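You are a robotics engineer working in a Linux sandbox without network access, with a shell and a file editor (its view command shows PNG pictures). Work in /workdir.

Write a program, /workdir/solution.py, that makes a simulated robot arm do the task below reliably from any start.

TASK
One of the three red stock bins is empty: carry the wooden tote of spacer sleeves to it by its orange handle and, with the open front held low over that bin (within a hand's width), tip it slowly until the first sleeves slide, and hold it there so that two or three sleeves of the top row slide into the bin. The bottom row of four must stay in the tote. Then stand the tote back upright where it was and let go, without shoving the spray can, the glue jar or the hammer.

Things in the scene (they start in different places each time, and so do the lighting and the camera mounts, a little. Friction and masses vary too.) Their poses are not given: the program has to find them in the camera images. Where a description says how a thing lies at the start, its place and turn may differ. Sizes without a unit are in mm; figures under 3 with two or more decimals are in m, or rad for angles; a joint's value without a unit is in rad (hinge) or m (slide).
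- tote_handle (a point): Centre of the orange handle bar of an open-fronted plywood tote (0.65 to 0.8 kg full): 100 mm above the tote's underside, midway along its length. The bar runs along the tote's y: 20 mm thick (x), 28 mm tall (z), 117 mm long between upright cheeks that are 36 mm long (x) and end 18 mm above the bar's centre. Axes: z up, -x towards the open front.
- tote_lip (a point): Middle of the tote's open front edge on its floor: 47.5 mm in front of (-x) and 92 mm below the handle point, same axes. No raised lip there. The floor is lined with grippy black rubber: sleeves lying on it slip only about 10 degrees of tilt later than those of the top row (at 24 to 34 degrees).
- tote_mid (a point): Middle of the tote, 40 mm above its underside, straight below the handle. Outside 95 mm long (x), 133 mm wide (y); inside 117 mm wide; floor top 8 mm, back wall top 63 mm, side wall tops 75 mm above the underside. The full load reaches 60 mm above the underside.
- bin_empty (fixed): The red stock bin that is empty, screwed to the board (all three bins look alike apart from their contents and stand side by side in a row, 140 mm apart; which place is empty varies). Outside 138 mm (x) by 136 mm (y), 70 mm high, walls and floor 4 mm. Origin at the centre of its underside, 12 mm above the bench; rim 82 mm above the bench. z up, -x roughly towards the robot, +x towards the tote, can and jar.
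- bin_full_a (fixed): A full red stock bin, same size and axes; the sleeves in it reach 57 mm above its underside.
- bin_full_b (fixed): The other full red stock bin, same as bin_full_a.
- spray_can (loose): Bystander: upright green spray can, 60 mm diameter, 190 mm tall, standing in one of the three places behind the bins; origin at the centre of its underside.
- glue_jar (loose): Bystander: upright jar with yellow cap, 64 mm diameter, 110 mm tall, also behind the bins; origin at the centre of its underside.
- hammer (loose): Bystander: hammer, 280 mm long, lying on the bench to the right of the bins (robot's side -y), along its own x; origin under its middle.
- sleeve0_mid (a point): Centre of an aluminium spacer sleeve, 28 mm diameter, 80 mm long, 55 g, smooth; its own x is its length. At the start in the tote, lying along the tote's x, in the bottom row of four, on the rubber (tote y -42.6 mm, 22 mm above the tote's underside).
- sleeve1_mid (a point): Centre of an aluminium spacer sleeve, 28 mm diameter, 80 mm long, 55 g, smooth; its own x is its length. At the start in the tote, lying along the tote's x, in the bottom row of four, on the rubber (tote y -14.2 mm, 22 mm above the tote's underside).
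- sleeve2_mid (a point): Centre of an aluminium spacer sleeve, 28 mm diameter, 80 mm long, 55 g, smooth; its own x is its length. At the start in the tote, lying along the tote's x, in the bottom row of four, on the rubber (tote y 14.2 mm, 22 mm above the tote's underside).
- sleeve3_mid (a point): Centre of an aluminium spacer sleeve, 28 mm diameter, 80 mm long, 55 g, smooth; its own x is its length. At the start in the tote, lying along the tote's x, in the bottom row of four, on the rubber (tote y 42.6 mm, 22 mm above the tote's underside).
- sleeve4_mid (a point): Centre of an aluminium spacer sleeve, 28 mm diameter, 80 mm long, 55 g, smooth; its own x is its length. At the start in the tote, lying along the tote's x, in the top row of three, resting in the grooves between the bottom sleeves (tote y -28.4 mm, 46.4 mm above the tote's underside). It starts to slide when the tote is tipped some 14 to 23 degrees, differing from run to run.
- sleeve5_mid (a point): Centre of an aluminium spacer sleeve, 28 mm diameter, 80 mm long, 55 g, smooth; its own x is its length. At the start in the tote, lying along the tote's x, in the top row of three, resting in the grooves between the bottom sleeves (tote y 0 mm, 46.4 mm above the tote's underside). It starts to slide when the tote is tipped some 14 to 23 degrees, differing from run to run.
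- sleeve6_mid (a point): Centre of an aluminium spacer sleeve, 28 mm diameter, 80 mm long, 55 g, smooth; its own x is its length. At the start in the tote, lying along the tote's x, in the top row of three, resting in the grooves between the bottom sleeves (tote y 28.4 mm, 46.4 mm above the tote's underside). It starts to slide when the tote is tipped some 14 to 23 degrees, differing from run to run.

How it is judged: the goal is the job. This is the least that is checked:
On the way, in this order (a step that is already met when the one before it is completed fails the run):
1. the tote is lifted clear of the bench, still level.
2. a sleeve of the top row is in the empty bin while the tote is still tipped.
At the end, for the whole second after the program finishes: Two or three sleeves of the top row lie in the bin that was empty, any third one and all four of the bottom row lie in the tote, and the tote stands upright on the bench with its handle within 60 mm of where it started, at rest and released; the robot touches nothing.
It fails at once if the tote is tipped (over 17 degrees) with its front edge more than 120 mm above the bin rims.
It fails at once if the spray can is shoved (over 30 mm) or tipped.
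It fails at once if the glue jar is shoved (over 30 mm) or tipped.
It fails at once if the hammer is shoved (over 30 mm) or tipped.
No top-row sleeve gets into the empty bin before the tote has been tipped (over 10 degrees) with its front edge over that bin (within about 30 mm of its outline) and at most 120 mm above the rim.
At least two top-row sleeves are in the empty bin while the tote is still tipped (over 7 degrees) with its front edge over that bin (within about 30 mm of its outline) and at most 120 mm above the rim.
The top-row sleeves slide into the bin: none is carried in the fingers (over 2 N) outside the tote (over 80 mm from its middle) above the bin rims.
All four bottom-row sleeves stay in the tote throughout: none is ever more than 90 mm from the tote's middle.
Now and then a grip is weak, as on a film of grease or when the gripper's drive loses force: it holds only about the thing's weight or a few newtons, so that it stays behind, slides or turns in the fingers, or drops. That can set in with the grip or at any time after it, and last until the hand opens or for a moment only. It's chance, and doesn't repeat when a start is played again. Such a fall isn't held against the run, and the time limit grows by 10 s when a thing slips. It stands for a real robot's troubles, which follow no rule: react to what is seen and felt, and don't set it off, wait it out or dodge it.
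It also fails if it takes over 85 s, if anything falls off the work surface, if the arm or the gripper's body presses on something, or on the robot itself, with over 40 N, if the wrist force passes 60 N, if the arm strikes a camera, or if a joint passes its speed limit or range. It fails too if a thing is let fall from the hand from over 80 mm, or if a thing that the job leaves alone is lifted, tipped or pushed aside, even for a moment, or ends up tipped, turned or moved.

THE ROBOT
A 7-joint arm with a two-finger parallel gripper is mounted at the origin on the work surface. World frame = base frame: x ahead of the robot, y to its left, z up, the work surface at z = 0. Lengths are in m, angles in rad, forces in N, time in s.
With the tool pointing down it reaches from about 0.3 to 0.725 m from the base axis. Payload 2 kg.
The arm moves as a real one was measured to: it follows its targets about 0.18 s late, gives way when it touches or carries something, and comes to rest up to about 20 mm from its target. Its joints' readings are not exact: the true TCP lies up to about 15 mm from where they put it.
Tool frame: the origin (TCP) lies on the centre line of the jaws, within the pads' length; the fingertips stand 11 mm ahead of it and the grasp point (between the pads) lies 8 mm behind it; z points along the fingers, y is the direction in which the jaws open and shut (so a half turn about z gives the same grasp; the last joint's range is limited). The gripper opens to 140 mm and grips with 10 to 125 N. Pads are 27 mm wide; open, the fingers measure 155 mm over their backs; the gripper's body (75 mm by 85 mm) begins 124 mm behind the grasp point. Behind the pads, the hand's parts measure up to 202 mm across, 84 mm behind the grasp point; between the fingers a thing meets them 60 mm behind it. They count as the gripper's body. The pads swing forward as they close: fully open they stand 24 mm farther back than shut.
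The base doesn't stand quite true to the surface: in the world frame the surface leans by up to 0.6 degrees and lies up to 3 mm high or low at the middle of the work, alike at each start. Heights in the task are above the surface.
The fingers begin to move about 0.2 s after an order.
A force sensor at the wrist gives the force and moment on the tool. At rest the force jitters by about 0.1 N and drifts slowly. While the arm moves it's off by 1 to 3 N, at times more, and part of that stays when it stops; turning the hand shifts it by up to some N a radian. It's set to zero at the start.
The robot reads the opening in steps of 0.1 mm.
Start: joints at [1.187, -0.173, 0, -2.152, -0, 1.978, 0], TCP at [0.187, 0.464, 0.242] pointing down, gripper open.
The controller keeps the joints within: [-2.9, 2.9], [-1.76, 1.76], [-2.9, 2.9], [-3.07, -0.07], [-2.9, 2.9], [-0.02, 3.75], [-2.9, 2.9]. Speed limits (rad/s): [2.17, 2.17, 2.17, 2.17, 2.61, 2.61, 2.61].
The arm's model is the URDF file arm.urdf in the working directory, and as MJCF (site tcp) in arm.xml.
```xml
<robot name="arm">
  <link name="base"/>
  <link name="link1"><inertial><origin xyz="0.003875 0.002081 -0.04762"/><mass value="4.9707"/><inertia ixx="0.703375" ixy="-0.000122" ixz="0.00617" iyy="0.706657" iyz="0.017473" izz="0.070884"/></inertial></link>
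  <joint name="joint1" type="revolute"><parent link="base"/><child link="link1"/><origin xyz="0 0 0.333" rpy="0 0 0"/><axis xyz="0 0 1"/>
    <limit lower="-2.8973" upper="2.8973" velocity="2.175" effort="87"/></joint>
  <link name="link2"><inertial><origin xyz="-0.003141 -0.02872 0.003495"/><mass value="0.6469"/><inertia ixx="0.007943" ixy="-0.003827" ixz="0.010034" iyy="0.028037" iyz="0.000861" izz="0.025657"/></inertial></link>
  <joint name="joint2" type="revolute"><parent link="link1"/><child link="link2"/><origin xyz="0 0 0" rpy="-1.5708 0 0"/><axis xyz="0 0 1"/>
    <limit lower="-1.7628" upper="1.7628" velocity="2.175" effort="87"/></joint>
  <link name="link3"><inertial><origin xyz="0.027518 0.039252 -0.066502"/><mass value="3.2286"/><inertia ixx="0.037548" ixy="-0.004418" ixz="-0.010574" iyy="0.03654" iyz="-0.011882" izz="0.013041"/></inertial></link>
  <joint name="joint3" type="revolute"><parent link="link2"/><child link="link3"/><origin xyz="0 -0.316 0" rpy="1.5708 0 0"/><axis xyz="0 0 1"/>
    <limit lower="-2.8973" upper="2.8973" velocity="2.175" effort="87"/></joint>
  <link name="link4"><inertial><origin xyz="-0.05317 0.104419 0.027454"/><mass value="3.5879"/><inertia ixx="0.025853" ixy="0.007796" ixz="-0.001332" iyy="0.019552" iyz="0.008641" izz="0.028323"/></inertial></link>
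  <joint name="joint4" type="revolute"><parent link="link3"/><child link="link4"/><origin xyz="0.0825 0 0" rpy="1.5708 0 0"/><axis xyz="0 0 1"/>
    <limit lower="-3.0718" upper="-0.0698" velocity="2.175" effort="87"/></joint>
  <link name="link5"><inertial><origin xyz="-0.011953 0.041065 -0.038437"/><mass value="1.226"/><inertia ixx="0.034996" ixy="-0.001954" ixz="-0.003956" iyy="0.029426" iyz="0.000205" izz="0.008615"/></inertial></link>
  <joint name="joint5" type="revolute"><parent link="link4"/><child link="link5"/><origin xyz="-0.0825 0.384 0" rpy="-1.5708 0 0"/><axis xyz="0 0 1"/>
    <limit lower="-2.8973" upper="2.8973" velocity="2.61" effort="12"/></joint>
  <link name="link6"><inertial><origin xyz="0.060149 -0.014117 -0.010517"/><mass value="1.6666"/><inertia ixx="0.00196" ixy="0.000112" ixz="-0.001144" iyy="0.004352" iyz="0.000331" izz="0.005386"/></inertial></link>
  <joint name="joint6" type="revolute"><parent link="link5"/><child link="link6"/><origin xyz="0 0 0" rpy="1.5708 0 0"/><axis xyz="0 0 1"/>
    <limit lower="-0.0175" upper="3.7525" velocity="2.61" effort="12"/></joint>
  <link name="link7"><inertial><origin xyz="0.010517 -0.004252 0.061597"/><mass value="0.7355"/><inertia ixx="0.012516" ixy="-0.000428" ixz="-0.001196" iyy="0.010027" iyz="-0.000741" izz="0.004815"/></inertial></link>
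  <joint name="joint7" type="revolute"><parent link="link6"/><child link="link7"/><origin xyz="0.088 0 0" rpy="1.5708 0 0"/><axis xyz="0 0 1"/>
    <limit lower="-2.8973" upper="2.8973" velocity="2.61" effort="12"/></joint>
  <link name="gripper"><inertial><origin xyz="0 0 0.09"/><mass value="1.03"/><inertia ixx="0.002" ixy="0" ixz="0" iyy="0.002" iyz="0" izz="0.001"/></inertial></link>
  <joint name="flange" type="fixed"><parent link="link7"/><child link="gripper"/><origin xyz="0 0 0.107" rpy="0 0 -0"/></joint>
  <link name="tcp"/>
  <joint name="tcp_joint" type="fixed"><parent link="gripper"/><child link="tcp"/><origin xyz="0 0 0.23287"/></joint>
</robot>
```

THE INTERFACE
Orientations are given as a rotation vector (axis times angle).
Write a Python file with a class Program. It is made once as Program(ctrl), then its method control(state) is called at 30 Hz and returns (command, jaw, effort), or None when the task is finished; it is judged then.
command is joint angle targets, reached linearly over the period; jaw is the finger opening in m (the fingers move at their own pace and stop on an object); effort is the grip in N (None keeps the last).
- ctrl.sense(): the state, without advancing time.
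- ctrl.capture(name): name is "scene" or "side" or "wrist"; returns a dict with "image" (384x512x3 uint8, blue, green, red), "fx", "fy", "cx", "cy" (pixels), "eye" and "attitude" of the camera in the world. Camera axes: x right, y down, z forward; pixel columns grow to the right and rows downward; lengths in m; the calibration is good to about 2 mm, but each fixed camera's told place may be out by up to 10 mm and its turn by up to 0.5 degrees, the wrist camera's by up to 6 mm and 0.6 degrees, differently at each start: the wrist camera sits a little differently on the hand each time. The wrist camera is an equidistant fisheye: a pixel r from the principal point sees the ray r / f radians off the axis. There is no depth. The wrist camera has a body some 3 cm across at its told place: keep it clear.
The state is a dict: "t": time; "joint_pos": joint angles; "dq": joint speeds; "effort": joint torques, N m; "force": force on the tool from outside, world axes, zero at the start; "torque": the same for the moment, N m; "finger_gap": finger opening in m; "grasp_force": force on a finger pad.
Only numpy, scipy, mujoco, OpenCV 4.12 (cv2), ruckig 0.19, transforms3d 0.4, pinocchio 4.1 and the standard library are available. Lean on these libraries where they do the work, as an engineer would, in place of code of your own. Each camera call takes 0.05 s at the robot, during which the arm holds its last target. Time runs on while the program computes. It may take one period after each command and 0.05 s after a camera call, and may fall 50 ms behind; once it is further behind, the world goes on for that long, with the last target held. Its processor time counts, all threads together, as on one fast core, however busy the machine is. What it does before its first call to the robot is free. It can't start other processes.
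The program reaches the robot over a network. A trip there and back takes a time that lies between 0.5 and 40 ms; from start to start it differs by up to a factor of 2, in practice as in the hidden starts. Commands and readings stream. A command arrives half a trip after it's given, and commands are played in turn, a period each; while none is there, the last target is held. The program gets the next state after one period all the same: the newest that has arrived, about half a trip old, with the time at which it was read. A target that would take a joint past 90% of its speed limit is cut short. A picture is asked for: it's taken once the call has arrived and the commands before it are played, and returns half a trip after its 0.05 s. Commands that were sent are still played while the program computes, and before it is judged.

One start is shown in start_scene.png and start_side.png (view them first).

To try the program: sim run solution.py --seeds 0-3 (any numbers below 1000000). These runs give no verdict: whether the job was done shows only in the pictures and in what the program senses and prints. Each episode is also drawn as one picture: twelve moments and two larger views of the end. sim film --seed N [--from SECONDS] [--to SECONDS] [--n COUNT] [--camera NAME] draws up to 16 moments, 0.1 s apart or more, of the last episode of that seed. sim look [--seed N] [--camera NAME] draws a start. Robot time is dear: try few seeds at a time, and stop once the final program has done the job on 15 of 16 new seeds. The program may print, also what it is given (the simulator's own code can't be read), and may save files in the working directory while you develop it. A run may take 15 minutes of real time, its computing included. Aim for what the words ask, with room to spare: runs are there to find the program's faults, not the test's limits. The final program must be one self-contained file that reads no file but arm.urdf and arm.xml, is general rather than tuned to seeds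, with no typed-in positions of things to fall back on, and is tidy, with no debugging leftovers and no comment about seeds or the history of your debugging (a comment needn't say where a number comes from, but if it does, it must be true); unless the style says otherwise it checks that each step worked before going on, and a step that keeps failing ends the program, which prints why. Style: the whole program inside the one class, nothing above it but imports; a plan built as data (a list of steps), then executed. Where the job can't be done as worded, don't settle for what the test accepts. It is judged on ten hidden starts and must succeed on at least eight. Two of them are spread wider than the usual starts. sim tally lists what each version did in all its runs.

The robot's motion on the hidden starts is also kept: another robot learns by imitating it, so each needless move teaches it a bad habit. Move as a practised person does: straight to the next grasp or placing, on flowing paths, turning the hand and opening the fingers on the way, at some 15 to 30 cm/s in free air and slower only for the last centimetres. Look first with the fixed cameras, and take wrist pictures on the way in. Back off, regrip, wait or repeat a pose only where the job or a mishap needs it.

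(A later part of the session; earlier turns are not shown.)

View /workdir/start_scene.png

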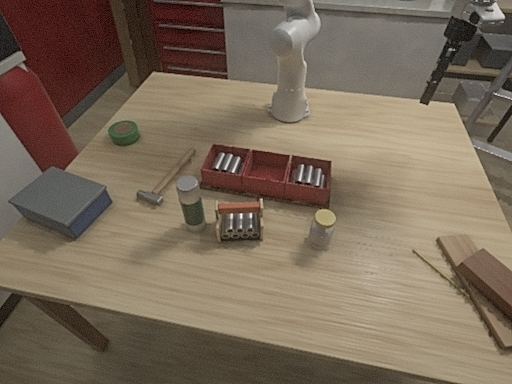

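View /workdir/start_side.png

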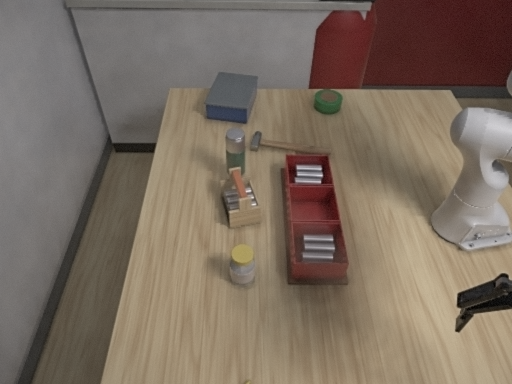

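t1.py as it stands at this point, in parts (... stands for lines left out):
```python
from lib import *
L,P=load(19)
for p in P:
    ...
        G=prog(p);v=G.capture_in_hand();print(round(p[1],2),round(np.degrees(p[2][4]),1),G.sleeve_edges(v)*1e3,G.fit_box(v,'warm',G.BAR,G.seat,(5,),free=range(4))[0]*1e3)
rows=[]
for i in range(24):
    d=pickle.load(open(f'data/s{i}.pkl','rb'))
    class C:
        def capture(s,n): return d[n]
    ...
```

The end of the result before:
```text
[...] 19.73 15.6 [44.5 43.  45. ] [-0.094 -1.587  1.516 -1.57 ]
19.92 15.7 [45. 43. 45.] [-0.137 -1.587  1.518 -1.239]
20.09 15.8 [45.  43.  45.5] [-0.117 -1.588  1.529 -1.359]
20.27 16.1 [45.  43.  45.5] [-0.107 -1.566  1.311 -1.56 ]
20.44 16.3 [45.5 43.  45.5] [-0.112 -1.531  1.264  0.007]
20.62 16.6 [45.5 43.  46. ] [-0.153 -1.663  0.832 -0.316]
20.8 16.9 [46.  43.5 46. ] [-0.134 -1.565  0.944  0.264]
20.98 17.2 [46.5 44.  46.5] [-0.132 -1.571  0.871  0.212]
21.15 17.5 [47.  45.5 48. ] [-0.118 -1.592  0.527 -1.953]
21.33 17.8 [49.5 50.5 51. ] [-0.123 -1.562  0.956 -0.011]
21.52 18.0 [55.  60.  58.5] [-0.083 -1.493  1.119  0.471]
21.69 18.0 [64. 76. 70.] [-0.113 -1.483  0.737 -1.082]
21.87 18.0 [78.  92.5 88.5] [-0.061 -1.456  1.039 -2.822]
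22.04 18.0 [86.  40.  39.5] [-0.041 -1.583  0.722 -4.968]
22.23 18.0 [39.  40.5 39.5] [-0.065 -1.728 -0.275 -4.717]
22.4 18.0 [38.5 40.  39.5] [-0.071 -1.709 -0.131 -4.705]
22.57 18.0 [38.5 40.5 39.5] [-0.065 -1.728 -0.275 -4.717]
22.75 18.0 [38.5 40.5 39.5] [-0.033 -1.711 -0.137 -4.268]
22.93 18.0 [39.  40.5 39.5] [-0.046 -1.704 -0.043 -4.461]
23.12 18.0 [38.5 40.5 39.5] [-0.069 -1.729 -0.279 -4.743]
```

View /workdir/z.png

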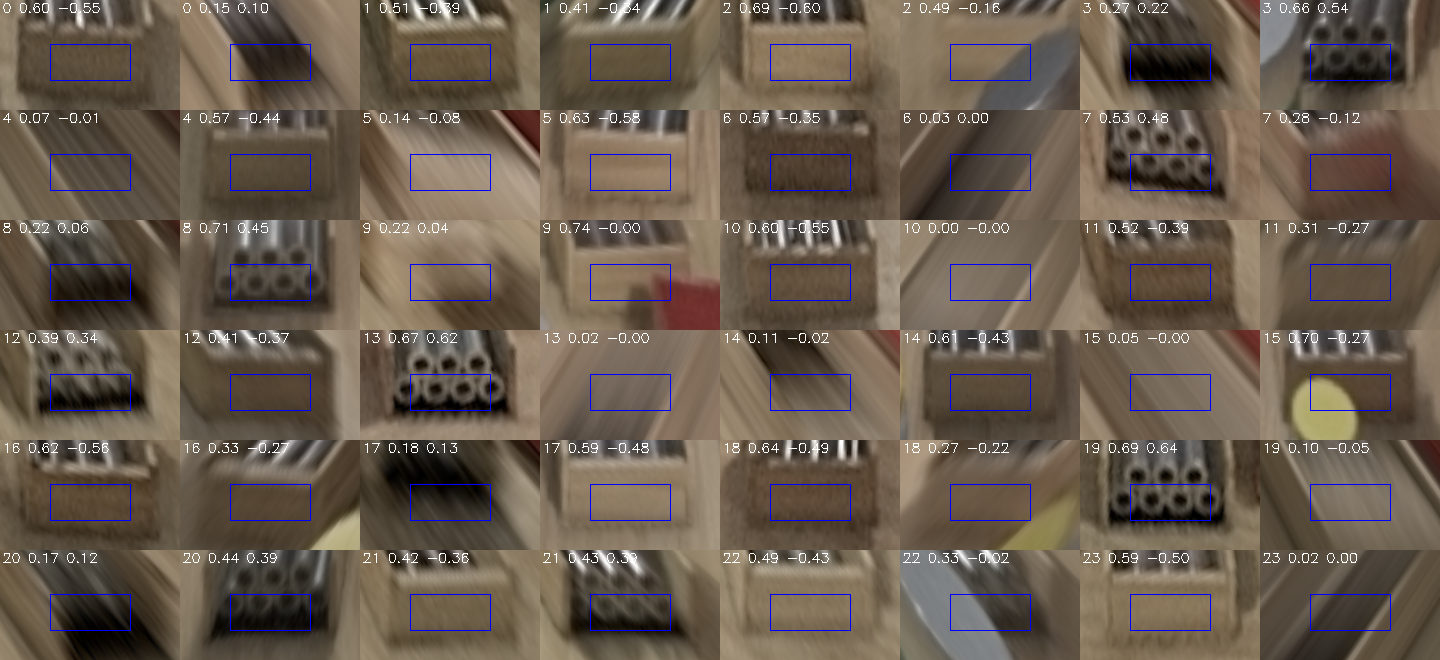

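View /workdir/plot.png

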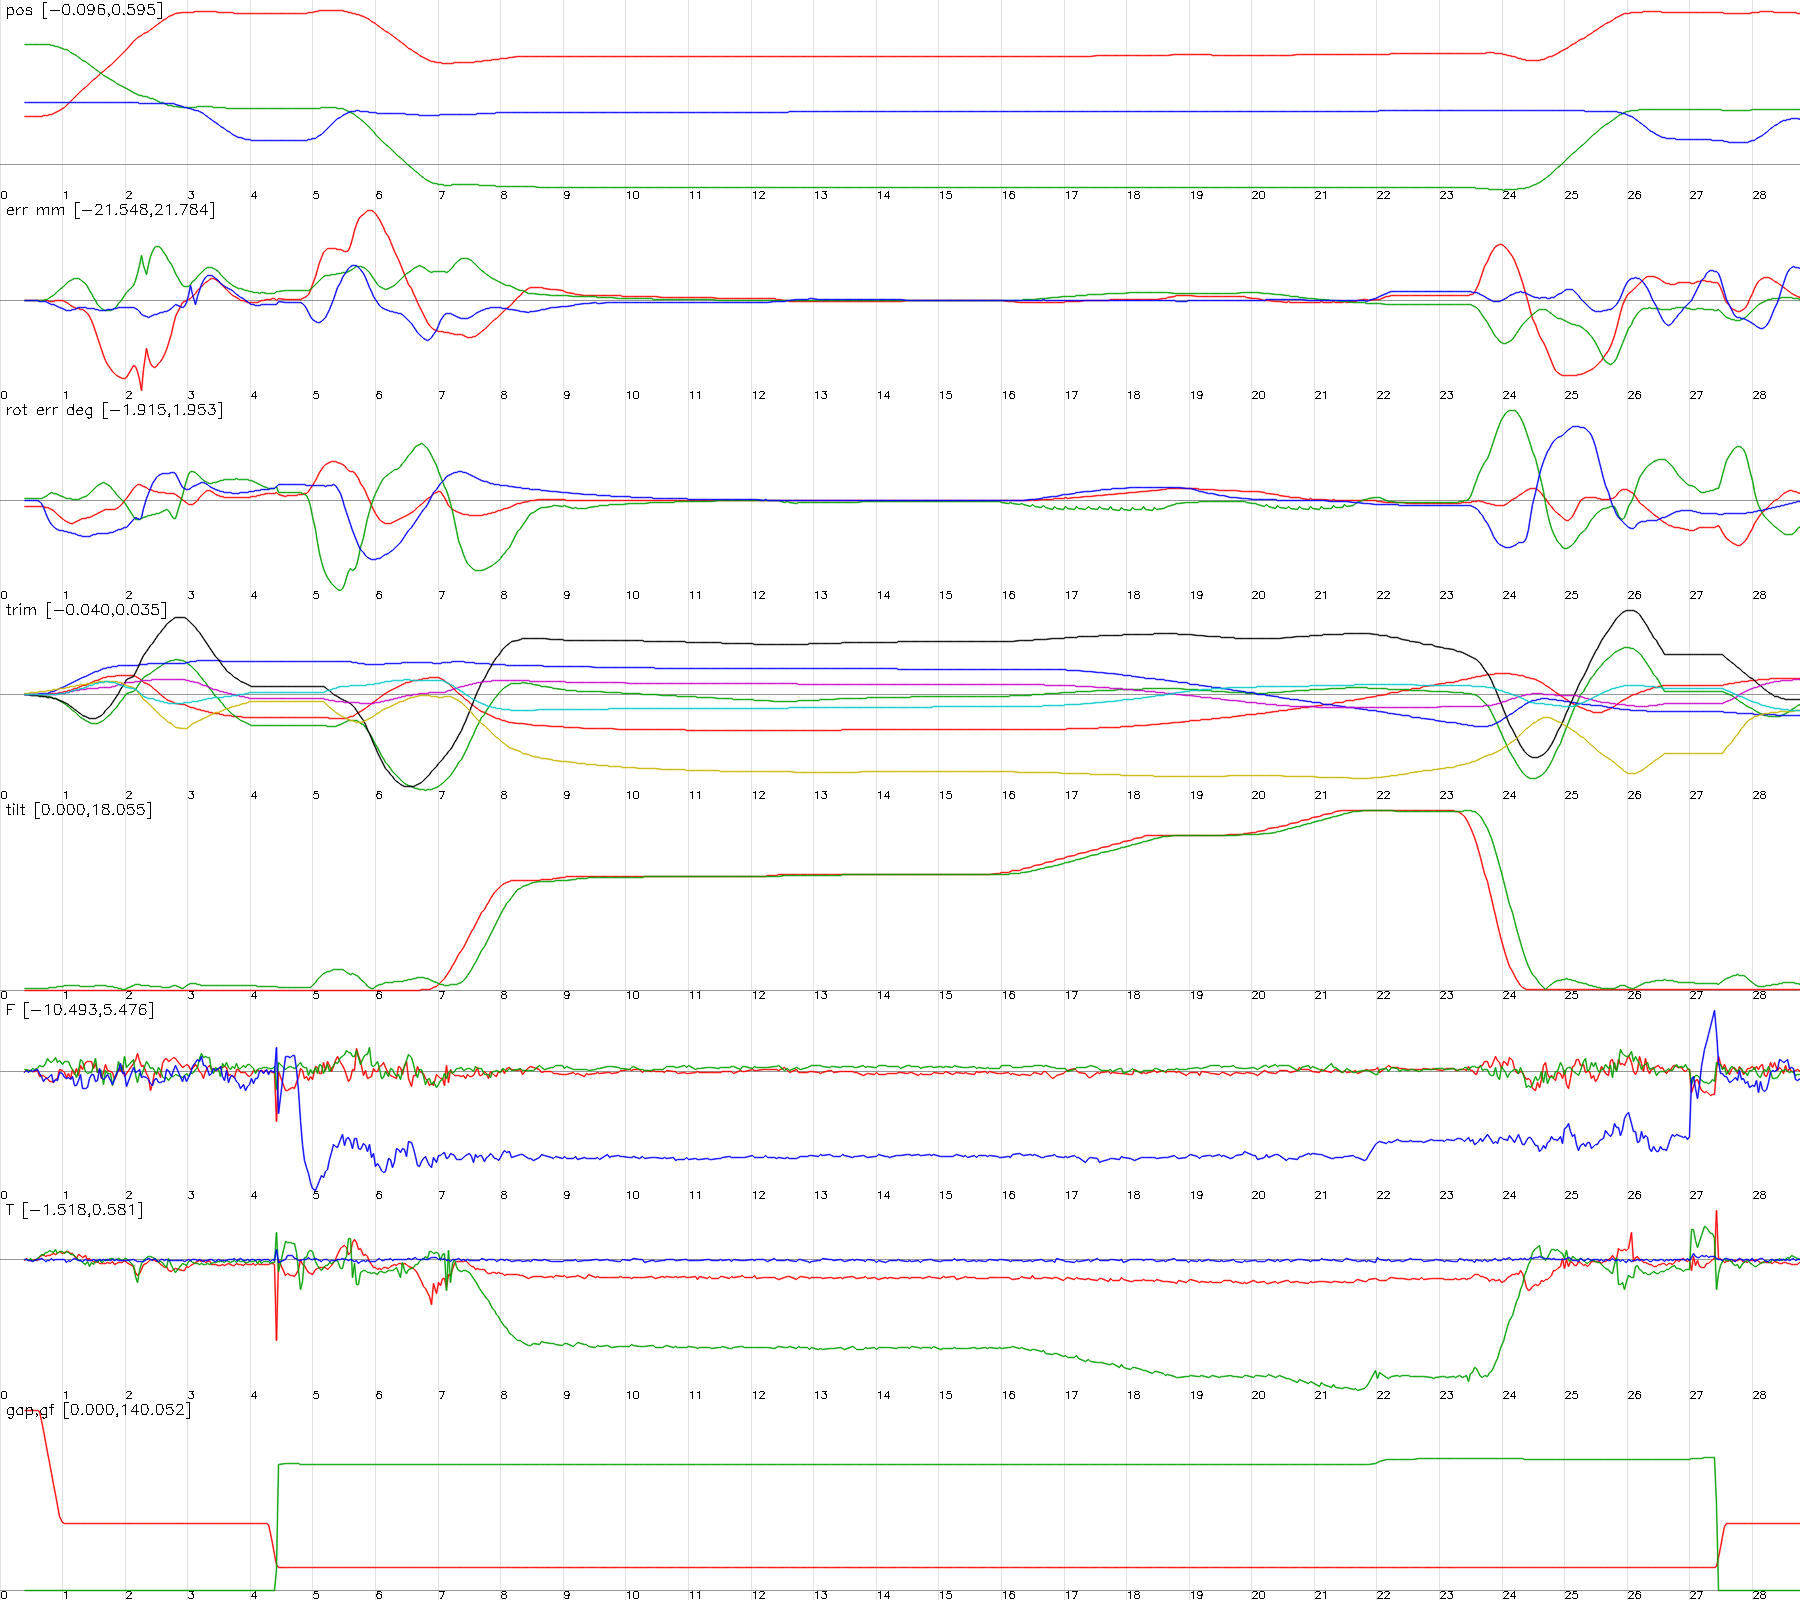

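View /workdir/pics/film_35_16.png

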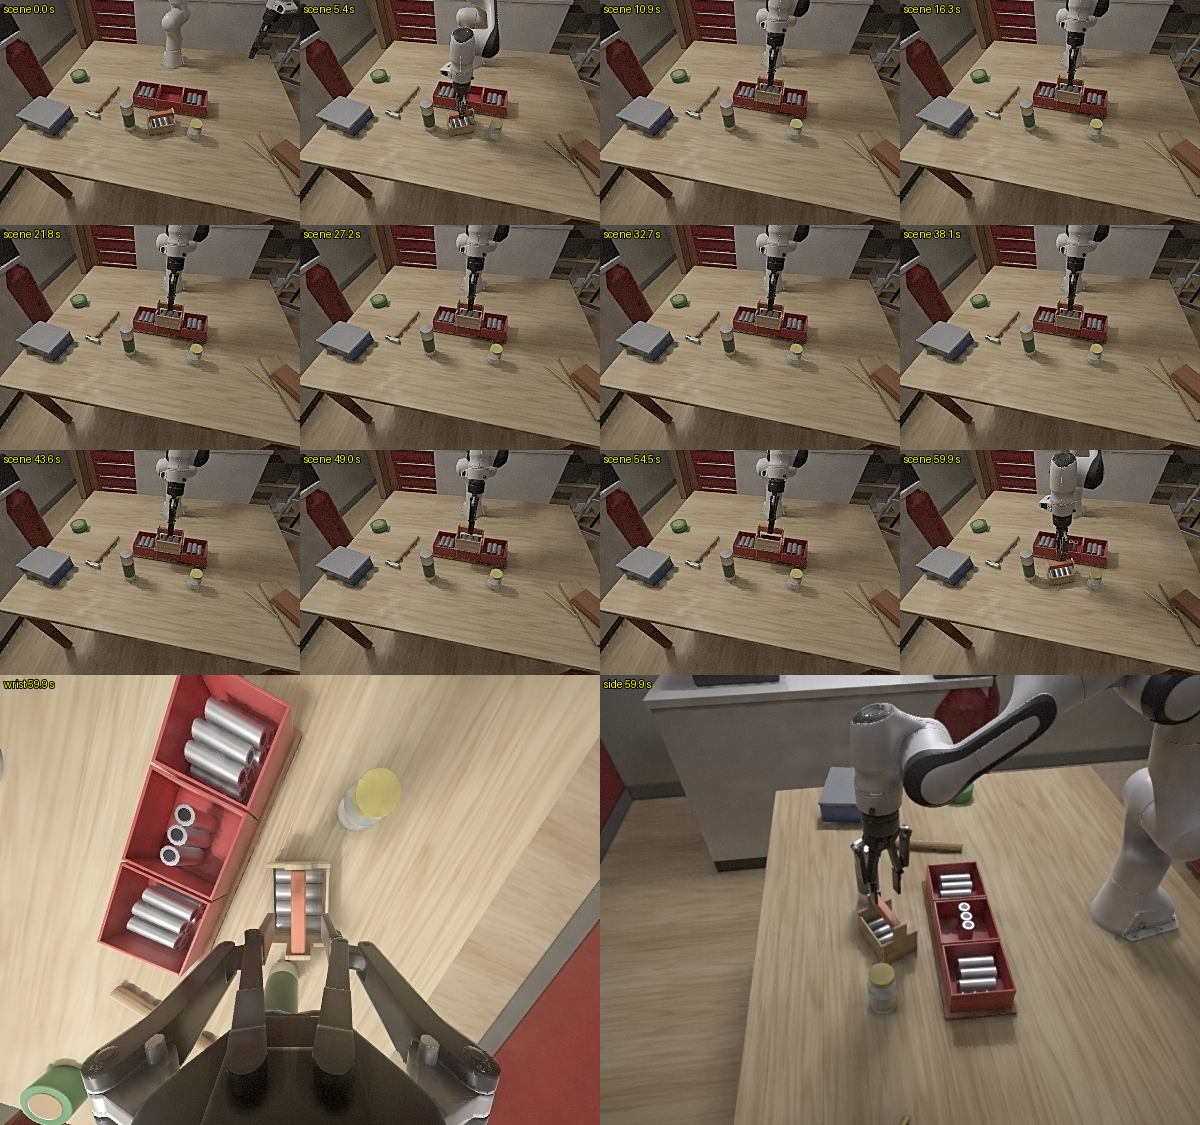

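```bash
cd /workdir; cat > idn.py <<'E'
import pickle,numpy as np,glob,mujoco,sys
np.set_printoptions(precision=4,suppress=True,linewidth=200)
m=mujoco.MjModel.from_xml_path('arm.xml');d=mujoco.MjData(m)
XX=[[] for _ in range(7)];EE=[[] for _ in range(7)]
for f in sys.argv[1:]:
  L=pickle.load(open(f'data/{f}.pkl','rb'))[0]
  t=np.array([l['t'] for l in L]);C=np.array([l['cmd'] if 'cmd' in l else l['q']+l['trim'] for l in L]);Q=np.array([l['joint_pos'] for l in L]);V=np.array([l['dq'] for l in L])
  T=[]
  for l in L:
    d.qpos[:]=l['joint_pos'];mujoco.mj_forward(m,d);J=np.zeros((3,7));mujoco.mj_jac(m,d,J,None,d.site_xpos[0]+d.site_xmat[0][[2,5,8]]*.05,8);T.append(J.T@l['force'])
  T=np.array(T);A=np.gradient(V,t,axis=0)
  for j in range(7):
    e=np.interp(t-.06,t,C[:,j])-Q[:,j];k=np.abs(V[:,j])>.03
    X=np.c_[V[:,j],np.sign(V[:,j]),-T[:,j],A[:,j],np.ones(len(t))][k];XX[j].append(X);EE[j].append(e[k])
for j in range(7):
    X=np.vstack(XX[j]);e=np.concatenate(EE[j]);c=np.linalg.lstsq(X,e,rcond=None)[0];print(j,len(e),c,np.std(X@c-e).round(4))
E
python idn.py r19 r9 r3 probe10; python idn.py r19;  python idn.py r9
```

```text
0 754 [ 0.1567  0.0152 -0.0044  0.0049 -0.0044] 0.0075
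1 878 [ 0.2481  0.0079  0.0034  0.026  -0.0085] 0.0117
2 656 [0.1329 0.0143 0.0025 0.0143 0.0087] 0.0076
3 1050 [0.2348 0.0156 0.0002 0.0211 0.0075] 0.0125
4 561 [ 0.1631  0.0197  0.0181  0.0079 -0.    ] 0.0069
5 833 [ 0.1649  0.0282  0.0049  0.0131 -0.0117] 0.0109
6 824 [0.1771 0.018  0.     0.0108 0.0016] 0.0054
0 263 [ 0.1396  0.0206 -0.0037  0.0055 -0.0025] 0.0066
1 340 [ 0.2463  0.0082  0.0032  0.0292 -0.0082] 0.0111
2 251 [0.0941 0.02   0.0038 0.0156 0.0071] 0.0078
3 349 [0.2334 0.0162 0.0022 0.0226 0.0073] 0.0142
4 135 [ 0.2045  0.015  -0.0049  0.017   0.0022] 0.0042
5 276 [ 0.1355  0.0364 -0.005   0.0128 -0.0113] 0.0107
6 182 [ 0.1775  0.0179 -0.      0.0119  0.001 ] 0.0063
0 202 [ 0.1673  0.0138 -0.0048  0.004  -0.0062] 0.0077
1 194 [ 0.2507  0.009   0.0027  0.0255 -0.011 ] 0.0107
2 166 [0.1976 0.0052 0.0018 0.0089 0.0106] 0.0076
3 196 [ 0.2404  0.009  -0.0017  0.0231  0.0059] 0.01
4 241 [0.1615 0.0216 0.0204 0.0052 0.0013] 0.007
5 161 [ 0.1919  0.0185  0.004   0.0176 -0.0067] 0.0101
6 307 [ 0.1855  0.0155 -0.      0.0111  0.0026] 0.0043
```

```bash
cd /workdir; python - <<'E'
s=open('solution.py').read()
def between(a,b,new):
    global s
    i=s.index(a);j=s.index(b,i) if b else len(s);s=s[:i]+new+s[j:]
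def rep(a,b):
    global s
    assert s.count(a)==1,a;s=s.replace(a,b)
between('    class Trouble','    PERIOD','''    class Trouble(Exception):
        """A step did not work. The plan goes on from `resume`, or else from where recovery leads."""

        def __init__(self, reason, resume=None):
            super().__init__(reason)
            self.resume = resume

    Step = namedtuple("Step", "name action before_pour_only", defaults=[False])
    Leg = namedtuple("Leg", "start end profile direction")

''')
rep('TOP_ROW = [(y, -0.0536) for y in (-0.0284, 0.0, 0.0284)]\n    SLEEVE_WEIGHT = 0.54','TOP_ROW_Y, TOP_ROW_Z = (-0.0284, 0.0, 0.0284), -0.0536\n    TOTE_WEIGHT, SLEEVE_WEIGHT = 7.1, 0.54')
rep('# The things, in m;','# The things, in m and N;')
between('    # The arm: its','    # The plan view','''    # The arm: its lag and each joint's extra lag in s, their dead band in rad, their give in rad per N m.
    LAG = 0.22
    EXTRA_LAG = np.array([0.0, 0.08, 0.0, 0.07, 0.0, 0.0, 0.02])
    DEAD_BAND = np.array([0.011, 0.008, 0.010, 0.010, 0.016, 0.021, 0.015])
    GIVE = np.array([0.002, 0.0035, 0.002, 0.001, 0.012, 0.005, 0.0])

    # The motion.
    HOVER_Z = 0.253
    LIP_BEHIND_CENTRE = 0.028
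    LIP_ABOVE_RIM = 0.026
    SAFE_TILT = np.radians(11.0)
    MAX_TILT = np.radians(26.0)
    TIP_RATE = np.radians(4.0)
    # How much further to tip once one sleeve, or two, have gone.
    FURTHER_TILT = {1: np.radians(5.0), 2: np.radians(2.5)}

''')
between('        self.plan = [','    # ------------------------------------------------------------------ routes','''        self.plan = [
            self.Step("survey", self.survey),
            self.Step("approach", self.approach),
            self.Step("close in", self.close_in),
            self.Step("grip", self.grip),
            self.Step("carry", self.carry, before_pour_only=True),
            self.Step("pour", self.pour, before_pour_only=True),
            self.Step("bring back", self.bring_back),
            self.Step("let go", self.let_go),
        ]
        self.script = self.execute()

        # The motion: `base` plus the legs makes the reference, which ends at `goal`.
        self.state = self.joints = self.base = self.goal = None
        self.clock = 0.0
        self.legs = []
        self.sent = deque(maxlen=20)
        self.trim, self.heading = np.zeros(7), np.zeros(7)
        self.trimming = True
        self.load = 0.0
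        self.jaw = 0.14
        self.side = 1

        # What is known of the scene and the job.
        self.wrist_error, self.mount = np.zeros(3), None
        self.row = self.empty = self.can = self.jar = self.surveyed = self.tote = self.home = None
        self.seat = self.first_seat = np.zeros(4)
        self.pulls, self.squeezes = deque(maxlen=40), deque(maxlen=3)
        self.tare = 0.0
        self.holding = False
        self.weight = None
        self.fallen = 0
        self.tilt_limit = self.MAX_TILT
        self.poured = False

    def control(self, state):
        self.state = state
        self.pulls.append(-state["force"][2])
        self.squeezes.append(state["grasp_force"])
        if self.joints is None:
            self.joints = np.array(state["joint_pos"])
        try:
            next(self.script)
        except StopIteration:
            return None
        return self.servo(), self.jaw, self.EFFORT

    def execute(self):
        """Runs the plan; after a failed step, recovers and takes the plan up again where that fits."""
        names = [step.name for step in self.plan]
        failures, index, upset = Counter(), 0, False
        while index < len(self.plan):
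            step = self.Step("recover", self.recover) if upset else self.plan[index]
            self.step = step.name
            try:
                resume = None if step.before_pour_only and self.poured else (yield from step.action())
                upset = False
            except self.Trouble as trouble:
                failures[step.name] += 1
                print(f"{self.state['t']:.1f} s, {step.name}: {trouble}")
                if failures[step.name] >= self.MAX_FAILURES:
                    print(f"Giving up: '{step.name}' keeps failing.")
                    if self.base is not None:
                        yield from self.wait(self.halt())
                    return
                resume = "survey" if self.base is None else trouble.resume
                upset = resume is None
            if not upset:
                index = names.index(resume) if resume else index + 1
        print(f"Finished: {self.fallen} sleeves poured by weight, and the tote is back.")

    # ------------------------------------------------------------------ steps

    def survey(self):
        """Finds the bins, the tote and the bystanders with the fixed cameras."""
        self.calibrate_wrist()
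        views = [self.capture(name) for name in ("scene", "side")]
        self.row = self.find_row(views)
        self.empty = self.find_empty_bin(views)
        behind = (self.GRID - self.row[:2]) @ self.turn(self.row[3])[:2, 0] > 0.05
        self.can = self.find_upright("spray can", views, [("green", 0.08), ("grey", 0.18)], behind)
        apart = np.linalg.norm(self.GRID - self.can[:2], axis=-1) > 0.06
        self.jar = self.find_upright("glue jar", views, [("yellow", 0.105), ("grey", 0.05)], behind & apart)
        self.tote = self.find_tote(views, [self.HANDLE_Z])
        self.surveyed = self.tote[:3].copy()

        # Of the two grasps, take the one that leaves the last joint nearer its middle.
        self.tote[3] += np.pi * np.round(self.wrist_angle(self.tote) / np.pi)
        position, axes = self.forward(self.joints)
        self.base = self.goal = np.r_[position + (0, 0, self.GRIP_DEPTH), np.arctan2(-axes[0, 0], axes[1, 0]), 0]
        print("front", [round(self.openness(view), 2) for view in views])
        if sum(self.openness(view) for view in views) < 0:
            self.swap_ends()
        yield

    def approach(self):
        """Swings over to the tote and starts down, taking a wrist picture of the handle on the way."""
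        self.jaw = self.OPENING
        rise = max(self.HOVER_Z, self.tote[2] + 0.07) - self.goal[2]
        if rise > 0.01:
            yield from self.wait(self.move([0, 0, rise, 0, 0], speed=0.2) - 0.25)
        arrival = self.move_to(np.r_[self.tote[:2], self.goal[2], self.tote[3], 0], speed=0.29, turn_rate=1.2)
        yield from self.wait(arrival - 0.35)
        self.move_to(np.r_[self.tote, 0] + (0, 0, 0.065, 0, 0), speed=0.15, accel=0.35)
        yield from self.wait(arrival + 0.05)
        self.tote = yield from self.sight_handle(self.tote, [self.tote[2] + 0.01], span=0.05, turn=15)

    def close_in(self):
        """Centres the open fingers over the handle and lowers them round it."""
        centred = self.move_to(np.r_[self.tote[:2], self.goal[2], self.tote[3], 0], speed=0.15)
        yield from self.wait(centred - 0.3)
        yield from self.wait(self.move_to(np.r_[self.tote, 0], speed=0.15, accel=0.35) + 0.05)

    def grip(self):
        """Closes on the handle and notes how it sits in the fingers."""
        if self.home is None:
            # The scene moves with the tote from where the fixed cameras put it to where the arm finds it.
            self.home = np.r_[self.tote, 0]
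            shift = self.tote[:3] - self.surveyed
            self.row, self.can, self.jar = self.row + np.r_[shift, 0], self.can + shift, self.jar + shift
        self.jaw = 0.0
        yield from self.wait(self.clock + 0.2)
        self.tare = np.median(list(self.pulls)[-6:])
        self.trimming = False
        deadline = self.clock + 0.8
        while min(self.squeezes) < 0.5 * self.EFFORT and self.clock < deadline:
            yield
        if not self.on_bar():
            raise self.Trouble(f"the fingers closed to {self.state['finger_gap'] * 1e3:.0f} mm, not on the bar")
        if min(self.squeezes) < 0.3 * self.EFFORT:
            raise self.Trouble("the grip is weak")
        self.seat = np.zeros(4)
        self.sight_seat(self.capture_in_hand())
        self.first_seat = self.seat
        self.holding = True
        yield

    def carry(self):
        """Carries the level tote to the empty bin."""
        route = yield from self.find_route(self.pour_poses())
        arrival = yield from self.set_off(route)
        yield from self.wait(arrival - 0.3, self.feel_grip)

    def pour(self):
        """Tips slowly while nothing slides, holds still while something does, and counts by weight what has gone."""
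        tipped = self.move([0, 0, 0, 0, self.SAFE_TILT], turn_rate=0.2)
        yield from self.wait(tipped - 0.1, self.feel_grip)
        view = self.capture_in_hand()
        self.check_seat(view)
        if self.wall_in_front(view):
            yield from self.wait(self.move([0, 0, 0, 0, -self.goal[4]], turn_rate=0.4), self.feel_grip)
            self.swap_ends()
            raise self.Trouble("the tote's back faces the bin", resume="carry")
        if self.weight is not None:
            yield from self.wait(tipped + 0.6, self.feel_grip)
            self.count_fallen(seen=False)

        while self.fallen < 3 and self.goal[4] < self.tilt_limit - 1e-3:
            end = self.move([0, 0, 0, 0, self.tilt_limit - self.goal[4]], turn_rate=self.TIP_RATE)
            overhang, sliding = self.overhang(self.capture_in_hand()), False
            while not sliding and self.clock < end + 0.6:
                before, overhang = overhang, (yield from self.watch_sleeves())
                self.weight = np.median(self.pulls)
                sliding = (overhang - before).max() > 0.0015 or self.pull(6) < self.weight - self.tare - 1.0
            if sliding:
                self.halt()
                yield from self.hold_while_sliding(overhang)
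        if self.fallen < 2:
            print(f"Only {self.fallen} sleeves slid by {np.degrees(self.goal[4]):.0f} degrees; putting the tote back.")
        self.poured = True

    def bring_back(self):
        """Levels the tote, carries it home and stands it on the bench."""
        yield from self.put_down(self.home, self.feel_grip)

    def let_go(self):
        """Opens, rises clear of the handle and checks that the tote stands where it did."""
        yield from self.open_fingers(self.OPENING)
        rise = max(self.home[2] + 0.07 - self.goal[2], 0.0)
        yield from self.wait(self.move([0, 0, rise, 0, 0], speed=0.2) + 0.1)
        self.tote = yield from self.sight_handle(self.home[:4], [self.home[2]], span=0.04, turn=15)
        if not self.is_home(self.tote):
            raise self.Trouble("the tote does not stand where it did")

    def recover(self):
        """Gets ready to take a fresh grip, and returns the step to go on from."""
        yield from self.wait(self.halt() + 0.1)
        if self.holding and self.on_bar() and self.pull(4) > 2.5:
            # Still hanging in the fingers: rest it on the bench or the rims, whichever is nearer.
            self.sight_seat(self.capture_in_hand())
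            rests = [self.home]
            if not self.poured:
                rests += [pose - (0, 0, self.LIP_ABOVE_RIM - 0.008, 0, 0) for pose in self.pour_poses()]
            rest = min(rests, key=lambda pose: np.linalg.norm((pose - self.goal) * (1, 1, 0, 0.15, 0)))
            yield from self.put_down(rest, self.feel_loss)
        if self.on_bar():
            if self.poured and self.is_home(self.goal + (0, 0, self.seat[2], 0, 0)):
                return "let go"
            # Loosened, the fingers still keep the tote upright while they slide back to their place.
            yield from self.open_fingers(self.BAR[0] + 0.008)
            self.sight_seat(self.capture_in_hand())
            shift = self.tote_frame(self.goal)[1] @ (self.seat[:3] * (0, 1, 1))
            yield from self.wait(self.move(np.r_[shift, 0, 0], speed=0.08) + 0.05)
            return "grip"
        yield from self.open_fingers(self.OPENING)
        yield from self.find_again()
        if self.poured and self.is_home(self.tote):
            return "let go"
        offset = self.goal[:4] - self.tote
        return "close in" if np.linalg.norm(offset[:2]) < 0.025 and abs(offset[3]) < 0.3 else "approach"

    # ------------------------------------------------------------------ parts of steps

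    def set_off(self, route):
        """Starts along a route, checks that the tote comes along, and returns the time of arrival."""
        start, arrival = self.clock, self.follow(route)
        if self.trimming:
            return arrival
        height = self.forward(self.state["joint_pos"])[0][2]
        while self.forward(self.state["joint_pos"])[0][2] < height + 0.012 and self.clock < start + 0.9:
            yield from self.wait(self.clock + self.PERIOD / 2, self.feel_loss)
        self.trimming = True
        if self.pull(3) < 2.0:
            raise self.Trouble("the tote stays behind")
        yield from self.wait(start + route[0].end - 0.15, self.feel_grip)
        self.check_seat(self.capture_in_hand())
        return arrival

    def put_down(self, rest, watch):
        """Takes the tote to just above a resting pose, and lowers it until its weight is taken."""
        route = yield from self.find_route([rest + (0, 0, 0.012 - self.seat[2], 0, 0)])
        arrival = yield from self.set_off(route)
        yield from self.wait(arrival - 0.5, watch)
        yield from self.wait(arrival - 0.25, self.feel_loss)
        end = self.move([0, 0, -0.04, 0, 0], speed=0.03)
        yield from self.wait(arrival, self.feel_loss)
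        self.trimming = False
        while self.pull(2) > 2.2:
            if self.clock > end + 0.3:
                raise self.Trouble("nothing takes the tote's weight")
            yield
        self.holding = False
        yield from self.wait(self.halt())

    def open_fingers(self, opening):
        self.holding, self.jaw = False, opening
        deadline = self.clock + 1.0
        while self.state["finger_gap"] < opening - 0.004:
            if self.clock > deadline:
                raise self.Trouble("the fingers do not open")
            yield
        self.trimming = True

    def watch_sleeves(self):
        yield from self.wait(self.clock + 2.5 * self.PERIOD, self.feel_grip)
        view = self.capture_in_hand()
        self.check_seat(view)
        return self.overhang(view)

    def hold_while_sliding(self, overhang):
        """Keeps the tilt until the sleeves have come to rest, then counts those that went."""
        first, furthest, moved, deadline = overhang, 0.0, self.clock, self.clock + 3.0
        while self.clock < min(moved + 0.35, deadline):
            before, overhang = overhang, (yield from self.watch_sleeves())
            furthest = max(furthest, (overhang - first).max())
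            if np.abs(overhang - before).max() > 0.0015:
                moved = self.clock
        self.count_fallen(seen=furthest > 0.012)

    def count_fallen(self, seen):
        lost = (self.weight - self.tare - self.pull(12)) / self.SLEEVE_WEIGHT
        print("lost", round(lost, 2), seen, round(np.degrees(self.goal[4]), 1), round(self.state["t"], 1))
        if lost > (0.5 if seen else 1.7):
            self.fallen = min(self.fallen + round(lost), 3)
            self.tilt_limit = min(self.tilt_limit, self.goal[4] + self.FURTHER_TILT.get(self.fallen, 0.0))
            self.pulls = deque(list(self.pulls)[-12:], self.pulls.maxlen)

    def find_again(self):
        """Looks for a tote that is not in the fingers: below the hand, or else with the fixed cameras."""
        if self.goal[4] > 0.01:
            yield from self.wait(self.move([0, 0, 0.05, 0, -self.goal[4]], turn_rate=0.7) + 0.1)
        bench = self.HANDLE_Z if self.home is None else self.home[2]
        heights = bench + np.linspace(0, self.RIM_Z, 3)
        try:
            self.tote = yield from self.sight_handle(self.goal[:4], heights, span=0.1, turn=45)
        except self.Trouble:
            rise = max(bench + self.RIM_Z + 0.11 - self.goal[2], 0.0)
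            yield from self.wait(self.move([0, 0, rise, 0, 0], speed=0.2) + self.LAG)
            self.tote = self.find_tote([self.capture(name) for name in ("scene", "side")], heights - bench + self.HANDLE_Z)
            self.tote[3] += np.pi * np.round((self.goal[3] - self.tote[3]) / np.pi)
            raise self.Trouble("the tote is not below the hand", resume="approach")

    def swap_ends(self):
        """Calls the tote's other end its front; the hand stays as it is."""
        half_turn = np.array([0, 0, 0, self.side * np.pi, 0])
        self.base, self.goal, self.tote = self.base + half_turn, self.goal + half_turn, self.tote + half_turn[:4]
        self.seat, self.first_seat = self.seat * (-1, -1, 1, 1), self.first_seat * (-1, -1, 1, 1)
        self.side = -self.side
        if self.home is not None:
            self.home = self.home + half_turn

    # ------------------------------------------------------------------ checks

    def pull(self, periods):
        """The weight that has hung on the hand over the last periods."""
        return np.median(list(self.pulls)[-periods:]) - self.tare

    def on_bar(self):
        return self.jaw == 0.0 and -0.006 < self.state["finger_gap"] - self.BAR[0] < 0.014

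    def is_home(self, pose):
        return np.linalg.norm(pose[:2] - self.home[:2]) < 0.03 and abs(pose[2] - self.home[2]) < 0.025

    def feel_loss(self):
        if not self.on_bar():
            raise self.Trouble("the tote has slipped out of the fingers")

    def feel_grip(self):
        self.feel_loss()
        if max(self.squeezes) < 0.3 * self.EFFORT:
            raise self.Trouble("the grip has gone weak")
        if self.pull(5) < 1.2:
            raise self.Trouble("the tote's weight is off the hand")

    def check_seat(self, view):
        self.sight_seat(view)
        if np.linalg.norm((self.seat - self.first_seat)[1:3]) > 0.007:
            raise self.Trouble("the handle has slid in the fingers")

''')
rep('from collections import deque','from collections import Counter, deque')
rep('self.wrist_angle(pose, self.side)','self.wrist_angle(pose)')
rep('lowest = self.row[2] + self.ROW[2] / 2 + self.HANDLE_Z + 0.022','lowest = self.row[2] + self.ROW[2] / 2 + self.HANDLE_Z + 0.026 - self.seat[2]')
between('    def shape_route','    def clearances','''    def shape_route(self, start, goal, cruise, bend, overlap, turn_phase):
        """Overlapping legs: up and level, across (with a bend, if any), round, and down."""
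        across = (goal - start) * (1, 1, 0, 0, 0)
        if np.linalg.norm(across) < 0.012 and abs(goal[3] - start[3]) < 0.2 and goal[2] < start[2] + 0.005:
            return [self.leg(goal - start, 0.0, speed=0.2, turn_rate=0.45)]
        cruise = max(cruise, start[2], goal[2])
        parts = [across]
        if bend:
            sideways = np.array([-across[1], across[0], 0, 0, 0]) / (np.linalg.norm(across) + 1e-9)
            parts = [bend[0] * across + bend[1] * sideways, (1 - bend[0]) * across - bend[1] * sideways]
        route = [self.leg([0, 0, cruise - start[2], 0, -start[4]], 0.0, speed=0.2, accel=0.5, turn_rate=0.45)]
        begin = t = max(route[0].end - overlap, 0.0)
        for part in parts:
            route.append(self.leg(part, t))
            t = max(t, route[-1].end - 0.55)
        # The turn takes the whole way across (phase 0), its first half (-1) or its second half (1).
        span = (max(leg.end for leg in route) - begin) / (2 if turn_phase else 1)
        turn = goal[3] - start[3]
        route.append(self.leg([0, 0, 0, turn, 0], begin + max(turn_phase, 0) * span,
                              turn_rate=np.clip(1.6 * abs(turn) / (span + 0.01), 0.2, 1.1)))
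        end = max(leg.end for leg in route)
        down = self.leg([0, 0, goal[2] - cruise, 0, 0], 0.0, speed=0.2, accel=0.45)
        return route + [self.delayed(down, end - min(overlap, down.end))]

''')
rep('''        origins, axes = self.tote_frame(poses)
''','''        origins, axes = self.tote_frame(poses + (0, 0, self.seat[2], 0, 0))
''')
rep('''    def reference(self, ahead''','''    def move_to(self, pose, **limits):
        return self.move(pose - self.goal, **limits)

    def reference(self, ahead''')
between('    def wait(self','    # ------------------------------------------------------------------ kinem','''    def wait(self, until, watch=None):
        while self.clock < until:
            if watch:
                watch()
            yield

    def servo(self):
        """Joint targets for the reference, allowing for lag, friction, the load and the error that remains."""
        self.clock += self.PERIOD
        if self.base is None:
            return self.joints
        previous = self.joints
        self.joints, jacobian = self.solve_joints(*self.tool_frame(self.reference()), previous)
        speeds = (self.joints - previous) / self.PERIOD
        self.sent.append((self.state["t"], self.joints))
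        if self.trimming:
            times, targets = map(np.array, zip(*self.sent))
            due = np.array([np.interp(self.state["t"] - self.LAG, times, column) for column in targets.T])
            self.trim = np.clip(self.trim + 1.2 * self.PERIOD * (due - self.state["joint_pos"]), -0.07, 0.07)
        load = (self.TOTE_WEIGHT - self.fallen * self.SLEEVE_WEIGHT) * self.holding
        self.load += np.clip(load - self.load, -0.6, 0.6)
        self.heading += 0.3 * np.tanh(np.abs(speeds) / 0.02) * (np.sign(speeds) - self.heading)
        return (self.joints + self.trim + self.EXTRA_LAG * speeds + self.DEAD_BAND * self.heading
                + self.GIVE * jacobian[2] * self.load)

''')
between('    @staticmethod\n    def wrist_angle','    # ------------------------------------------------------------------ pictures','''    def wrist_angle(self, pose):
        """About where the last joint stands at a pose."""
        return np.arctan2(pose[1], pose[0]) - pose[3] - self.side * np.pi / 2

''')
between('    def find_tote(self',None,'''    def find_tote(self, views, heights):
        """The handle's (x, y, z, yaw) from the fixed cameras, up to a half turn."""
        yaws = np.radians(np.arange(0, 180, 10))
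        guess, score = max((self.search_handle(views, z, yaws, self.GRID) for z in heights), key=lambda hit: hit[1])
        if score < 0.5:
            raise self.Trouble("the tote is not to be seen")
        fits = [self.fit_box(view, "orange", self.BAR, guess, (7, 4, 2)) for view in views]
        return self.blend(fits + [(guess, 0.2)])

    def sight_handle(self, guess, heights, span, turn):
        """The handle's (x, y, z, yaw) from a wrist picture, sought within a span (m) and a turn (degrees) of a guess."""
        view = self.capture("wrist")
        steps = np.arange(-span - 0.07, span + 0.07, self.CELL)
        cells = np.stack(np.meshgrid(steps, steps, indexing="ij"), -1) + guess[:2]
        yaws = guess[3] + np.radians(np.arange(-turn, turn + 1, 7.5))
        fits = []
        for z in heights:
            yield
            pose, _ = self.search_handle([view], z, yaws, cells)
            pose, _ = self.fit_box(view, "warm", self.BAR, pose, (12,), free=range(4))
            yield
            pose, share = self.fit_box(view, "warm", self.BAR, pose, (8, 3), free=range(4))
            fits.append((pose, share * (abs(pose[2] - z) < 0.035)))
        pose, share = max(fits, key=lambda fit: fit[1])
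        print("handle", np.round(pose, 4), np.round((pose - guess) * 1e3), round(share, 2))
        if share < 0.5:
            raise self.Trouble("the wrist camera does not make out the handle")
        return pose

    def sight_seat(self, view):
        """Notes how the handle sits in the fingers: its (x, y, z, yaw) from where it is meant to."""
        seat, share = self.fit_box(view, "warm", self.BAR, self.seat, (16, 4), free=range(4))
        self.seats = getattr(self, "seats", []) + [np.r_[seat * 1e3, share]]
        if share > 0.5:
            self.seat = seat

    def openness(self, view):
        """A fixed view's vote on whether the tote's open front is at its -x (positive) or its +x (negative).

        The back wall is plain from top to bottom; the open end is light and dark by turns.
        """
        eye = (view["eye"] - self.tote[:3]) @ self.turn(self.tote[3])
        end = np.sign(eye[0])
        face = np.array([[(end * -self.LIP[0], y, z - self.HANDLE_Z) for z in np.linspace(0.01, 0.046, 10)]
                         for y in np.linspace(-0.045, 0.045, 19)])
        points = self.place(self.tote, face)
        rays = (view["eye"] - points) / np.linalg.norm(view["eye"] - points, axis=-1, keepdims=True)
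        hidden = self.look_up(view, "red", points) > 0.3
        for foot, height in ((self.can, 0.19), (self.jar, 0.11)):
            for z in np.linspace(0.02, height - 0.01, 8):
                to_axis = foot + (0, 0, z) - points
                hidden |= (np.linalg.norm(np.cross(to_axis, rays), axis=-1) < 0.04) & ((to_axis * rays).sum(-1) > 0)
        columns = self.look_up(view, "light", points)[~hidden.any(1)]
        if len(columns) < 3:
            return 0.0
        contrast = np.percentile(np.log(columns.max(1) / columns.min(1)), 40)
        facing = max(abs(eye[0]) + self.LIP[0], 0) / np.linalg.norm(eye)
        self.contrast = contrast
        return -end * facing ** 2 * len(columns) / len(face) * np.clip((contrast - 0.3) / 0.15, -1, 1)

    def wall_in_front(self, view):
        """Whether wood shows, not the red of the bin, where a wall's top would be at the tote's front."""
        top = self.place(self.seat, np.array([(-0.044, y, -0.037) for y in np.linspace(-0.025, 0.025, 11)]))
        return np.mean(self.look_up(view, "red", top) + self.look_up(view, "grey", top)) < 0.25

    def overhang(self, view):
        """For each lane of the top row, the length beyond the lip that hides the red of the bin."""
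        step = 0.001
        lanes = np.array([[[(-x, y + dy, self.TOP_ROW_Z) for x in np.arange(0.043, 0.09, step)]
                           for dy in (-0.005, 0.0, 0.005)] for y in self.TOP_ROW_Y])
        hidden = 1 - self.look_up(view, "red", self.place(self.seat, lanes)).mean(1)
        return np.minimum.accumulate(hidden, axis=1).sum(1) * step
''')
open('solution.py','w').write(s)
w=open('wrap.py').read()
w=w.replace('dict(v),dict(side',"dict(v,image=cv2.imencode('.jpg',v['image'],[1,97,cv2.IMWRITE_JPEG_SAMPLING_FACTOR,cv2.IMWRITE_JPEG_SAMPLING_FACTOR_444])[1]),dict(side").replace("            for n in ('scene'","            S=np.array(getattr(s,'seats',[[0]*5])); print('seats',S[0].round(1),S.min(0).round(1),S.max(0).round(1))\n            for n in ('scene'")
open('wrap.py','w').write(w)
m=open('mont.py').read().replace("import pickle,cv2,numpy as np,sys","from lib import *").replace("pickle.load(open(f'data/r{s}.pkl','rb'))","load(s)").replace("[:3]+([pour[0],pour[-1]]","[:2]+([pour[0],pour[-6],pour[-1]]")
open('mont.py','w').write(m)
E
sed -i "s/re.search(r'data\/p\\\\S+',b)/re.search(r'data\/p\\\\d+.pkl',b)/" go.sh; grep search go.sh
cat > t1.py <<'E'
from lib import *
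for s in (19,9):
  L,P=load(s)
  for p in [p for p in P if p[0]=='pour wrist'][::3][-14:]:
        G=prog(p);v=G.capture_in_hand();t=time.process_time();G.sight_seat(v);print(round(p[1],2),round(np.degrees(p[2][4]),1),G.overhang(v)*1e3,G.seats[-1],G.wall_in_front(v),round(time.process_time()-t,3))
for i in range(24):
    d=pickle.load(open(f'data/s{i}.pkl','rb'));V={}
    class C:
        def capture(s,n): return d[n]
    G=Program(C());G.state=d['st'];G.joints=d['st']['joint_pos']
    o=G.openness;cs=[]
    def oo(v):
        G.contrast=-1;r=o(v);cs.append(round(float(G.contrast),2));return r
    G.openness=oo;list(G.survey());print(i,np.degrees(G.tote[3]).round(),cs[:2],G.side,round(G.goal[3]+G.side*np.pi/2,2),round(G.wrist_angle(G.tote),2))
E
python t1.py | grep -v wrist | sed 's/np.float64//g' | paste -sd'\n' | awk '/^front/{printf "%s ",$0;next}1'
```

```text
    m=re.match(r'seed (\d+):',b);f=re.search(r'data/p\d+.pkl',b)
16.18 11.9 [0.09  0.036 0.095] [-0.028 -1.534  0.661 -3.609  0.861] False 0.015
16.71 12.7 [0.117 0.04  0.11 ] [-0.028 -1.517  0.572 -3.073  0.889] False 0.017
17.23 13.6 [0.151 0.029 0.112] [-0.094 -1.503  0.695 -2.389  0.917] False 0.015
17.77 14.5 [0.19  0.037 0.149] [-0.048 -1.543  0.862 -0.166  0.917] False 0.012
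18.31 15.4 [0.218 0.017 0.192] [-0.083 -1.513  1.231 -1.122  0.917] False 0.016
18.83 15.5 [0.377 0.02  0.465] [-0.115 -1.586  1.528 -2.215  0.889] False 0.015
19.38 15.5 [0.642 0.043 0.938] [-0.188 -1.636  1.081 -4.11   0.889] False 0.017
19.92 15.7 [1.133 0.088 1.612] [-0.167 -1.658  0.784 -5.515  0.889] False 0.015
20.44 16.3 [1.644 0.113 2.162] [-0.129 -1.585  0.653 -1.445  0.889] False 0.013
20.98 17.2 [2.669 0.632 3.245] [-0.181 -1.607  0.409 -0.367  0.889] False 0.012
21.52 18.0 [13.983 16.48  14.677] [-0.175 -1.508  0.911 -2.058  0.889] False 0.012
22.04 18.0 [37.798  0.     0.   ] [-0.058 -1.577  0.746 -4.968  0.861] False 0.012
22.57 18.0 [0. 0. 0.] [-0.057 -1.717 -0.292 -5.476  0.889] False 0.011
23.12 18.0 [0. 0. 0.] [-0.056 -1.717 -0.292 -5.552  0.889] False 0.012
14.68 19.6 [ 8.502  8.636 16.035] [ 0.639  0.233 -0.546 -2.438  0.694] True 0.018
15.22 20.5 [ 8.535  8.751 16.428] [ 0.716  0.263 -0.625 -5.169  0.75 ] True 0.016
15.74 21.4 [ 7.97   7.893 14.459] [-0.078  0.134 -0.36   6.64   0.722] True 0.017
16.27 22.3 [ 8.301  8.678 16.29 ] [ 0.656  0.122 -0.236 -8.064  0.778] True 0.012
16.82 23.2 [ 8.512  8.75  16.722] [ 0.703  0.265 -0.403 -6.202  0.778] True 0.019
17.35 24.1 [ 8.446  8.729 16.971] [ 0.718  0.249 -0.225 -7.416  0.778] True 0.02
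17.88 25.0 [ 8.458  8.874 17.699] [  0.788   0.305  -0.392 -11.002   0.806] True 0.017
18.42 25.9 [ 8.528  8.949 17.92 ] [  0.88    0.271  -0.304 -12.064   0.833] True 0.016
18.95 26.7 [ 8.393  8.788 18.259] [  0.761   0.3    -0.088 -11.876   0.75 ] True 0.018
19.48 27.0 [ 8.582  8.856 17.547] [ 0.86   0.265 -0.09  -8.314  0.833] True 0.02
20.02 27.0 [ 8.456  8.862 18.049] [  0.838   0.311  -0.128 -11.278   0.806] True 0.017
20.56 27.0 [ 8.631  8.936 17.637] [ 0.879  0.283 -0.311 -9.433  0.806] True 0.016
21.09 27.0 [ 8.436  8.916 18.628] [  0.886   0.263  -0.054 -14.169   0.833] True 0.017
23.06 27.0 [ 8.485  9.017 19.1  ] [  1.005   0.299  -0.016 -15.615   0.806] True 0.014
front [(0.3), (-0.0)] 0 -15.0 [0.08, 0.29] 1 1.19 -1.16
front [(-0.17), (-0.12)] 1 37.0 [0.17, 0.16] -1 1.19 1.02
front [(-0.41), (-0.05)] 2 39.0 [0.12, 0.14] -1 1.19 0.52
front [(0.05), (0.34)] 3 -108.0 [0.95, 0.92] 1 1.19 0.32
front [(0.0), (-0.27)] 4 91.0 [0.12, 0.15] -1 1.19 0.21
front [(-0.01), (-0.35)] 5 79.0 [0.1, 0.1] -1 1.19 0.27
front [(0.19), (-0.0)] 6 1.0 [0.19, 0.14] 1 1.19 -1.34
front [(-0.23), (-0.06)] 7 159.0 [0.85, 0.09] -1 1.19 -1.2
front [(0.03), (0.45)] 8 -92.0 [0.5, 0.56] 1 1.19 -0.12
front [(-0.02), (-0.37)] 9 101.0 [0.2, 0.04] -1 1.19 -0.58
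front [(0.3), (0.0)] 10 -1.0 [0.09, 0.02] 1 1.19 -1.28
front [(-0.19), (-0.07)] 11 30.0 [0.17, 0.07] -1 1.19 1.24
front [(-0.12), (-0.14)] 12 146.0 [1.03, 0.08] -1 1.19 -1.09
front [(-0.39), (0.0)] 13 174.0 [1.32, 0.13] -1 1.19 -1.01
front [(0.0), (-0.27)] 14 97.0 [0.25, 0.18] -1 1.19 0.02
front [(-0.0), (-0.13)] 15 103.0 [0.04, 0.19] -1 1.19 -0.41
front [(-0.32), (-0.03)] 16 26.0 [0.13, 0.24] -1 1.19 1.12
front [(-0.02), (-0.28)] 17 101.0 [0.84, 0.16] -1 1.19 -0.01
front [(-0.3), (-0.04)] 18 24.0 [0.17, 0.1] -1 1.19 0.95
front [(-0.41), (-0.0)] 19 163.0 [1.19, 0.04] -1 1.19 -0.9
front [(0.01), (0.15)] 20 -124.0 [0.68, 1.08] 1 1.19 1.03
front [(0.13), (0.15)] 21 -40.0 [0.13, 1.01] 1 1.19 -0.89
front [(0.19), (0.01)] 22 -27.0 [0.11, 0.35] 1 1.19 -1.06
front [(0.29), (-0.0)] 23 2.0 [0.14, 0.29] 1 1.19 -1.47
```

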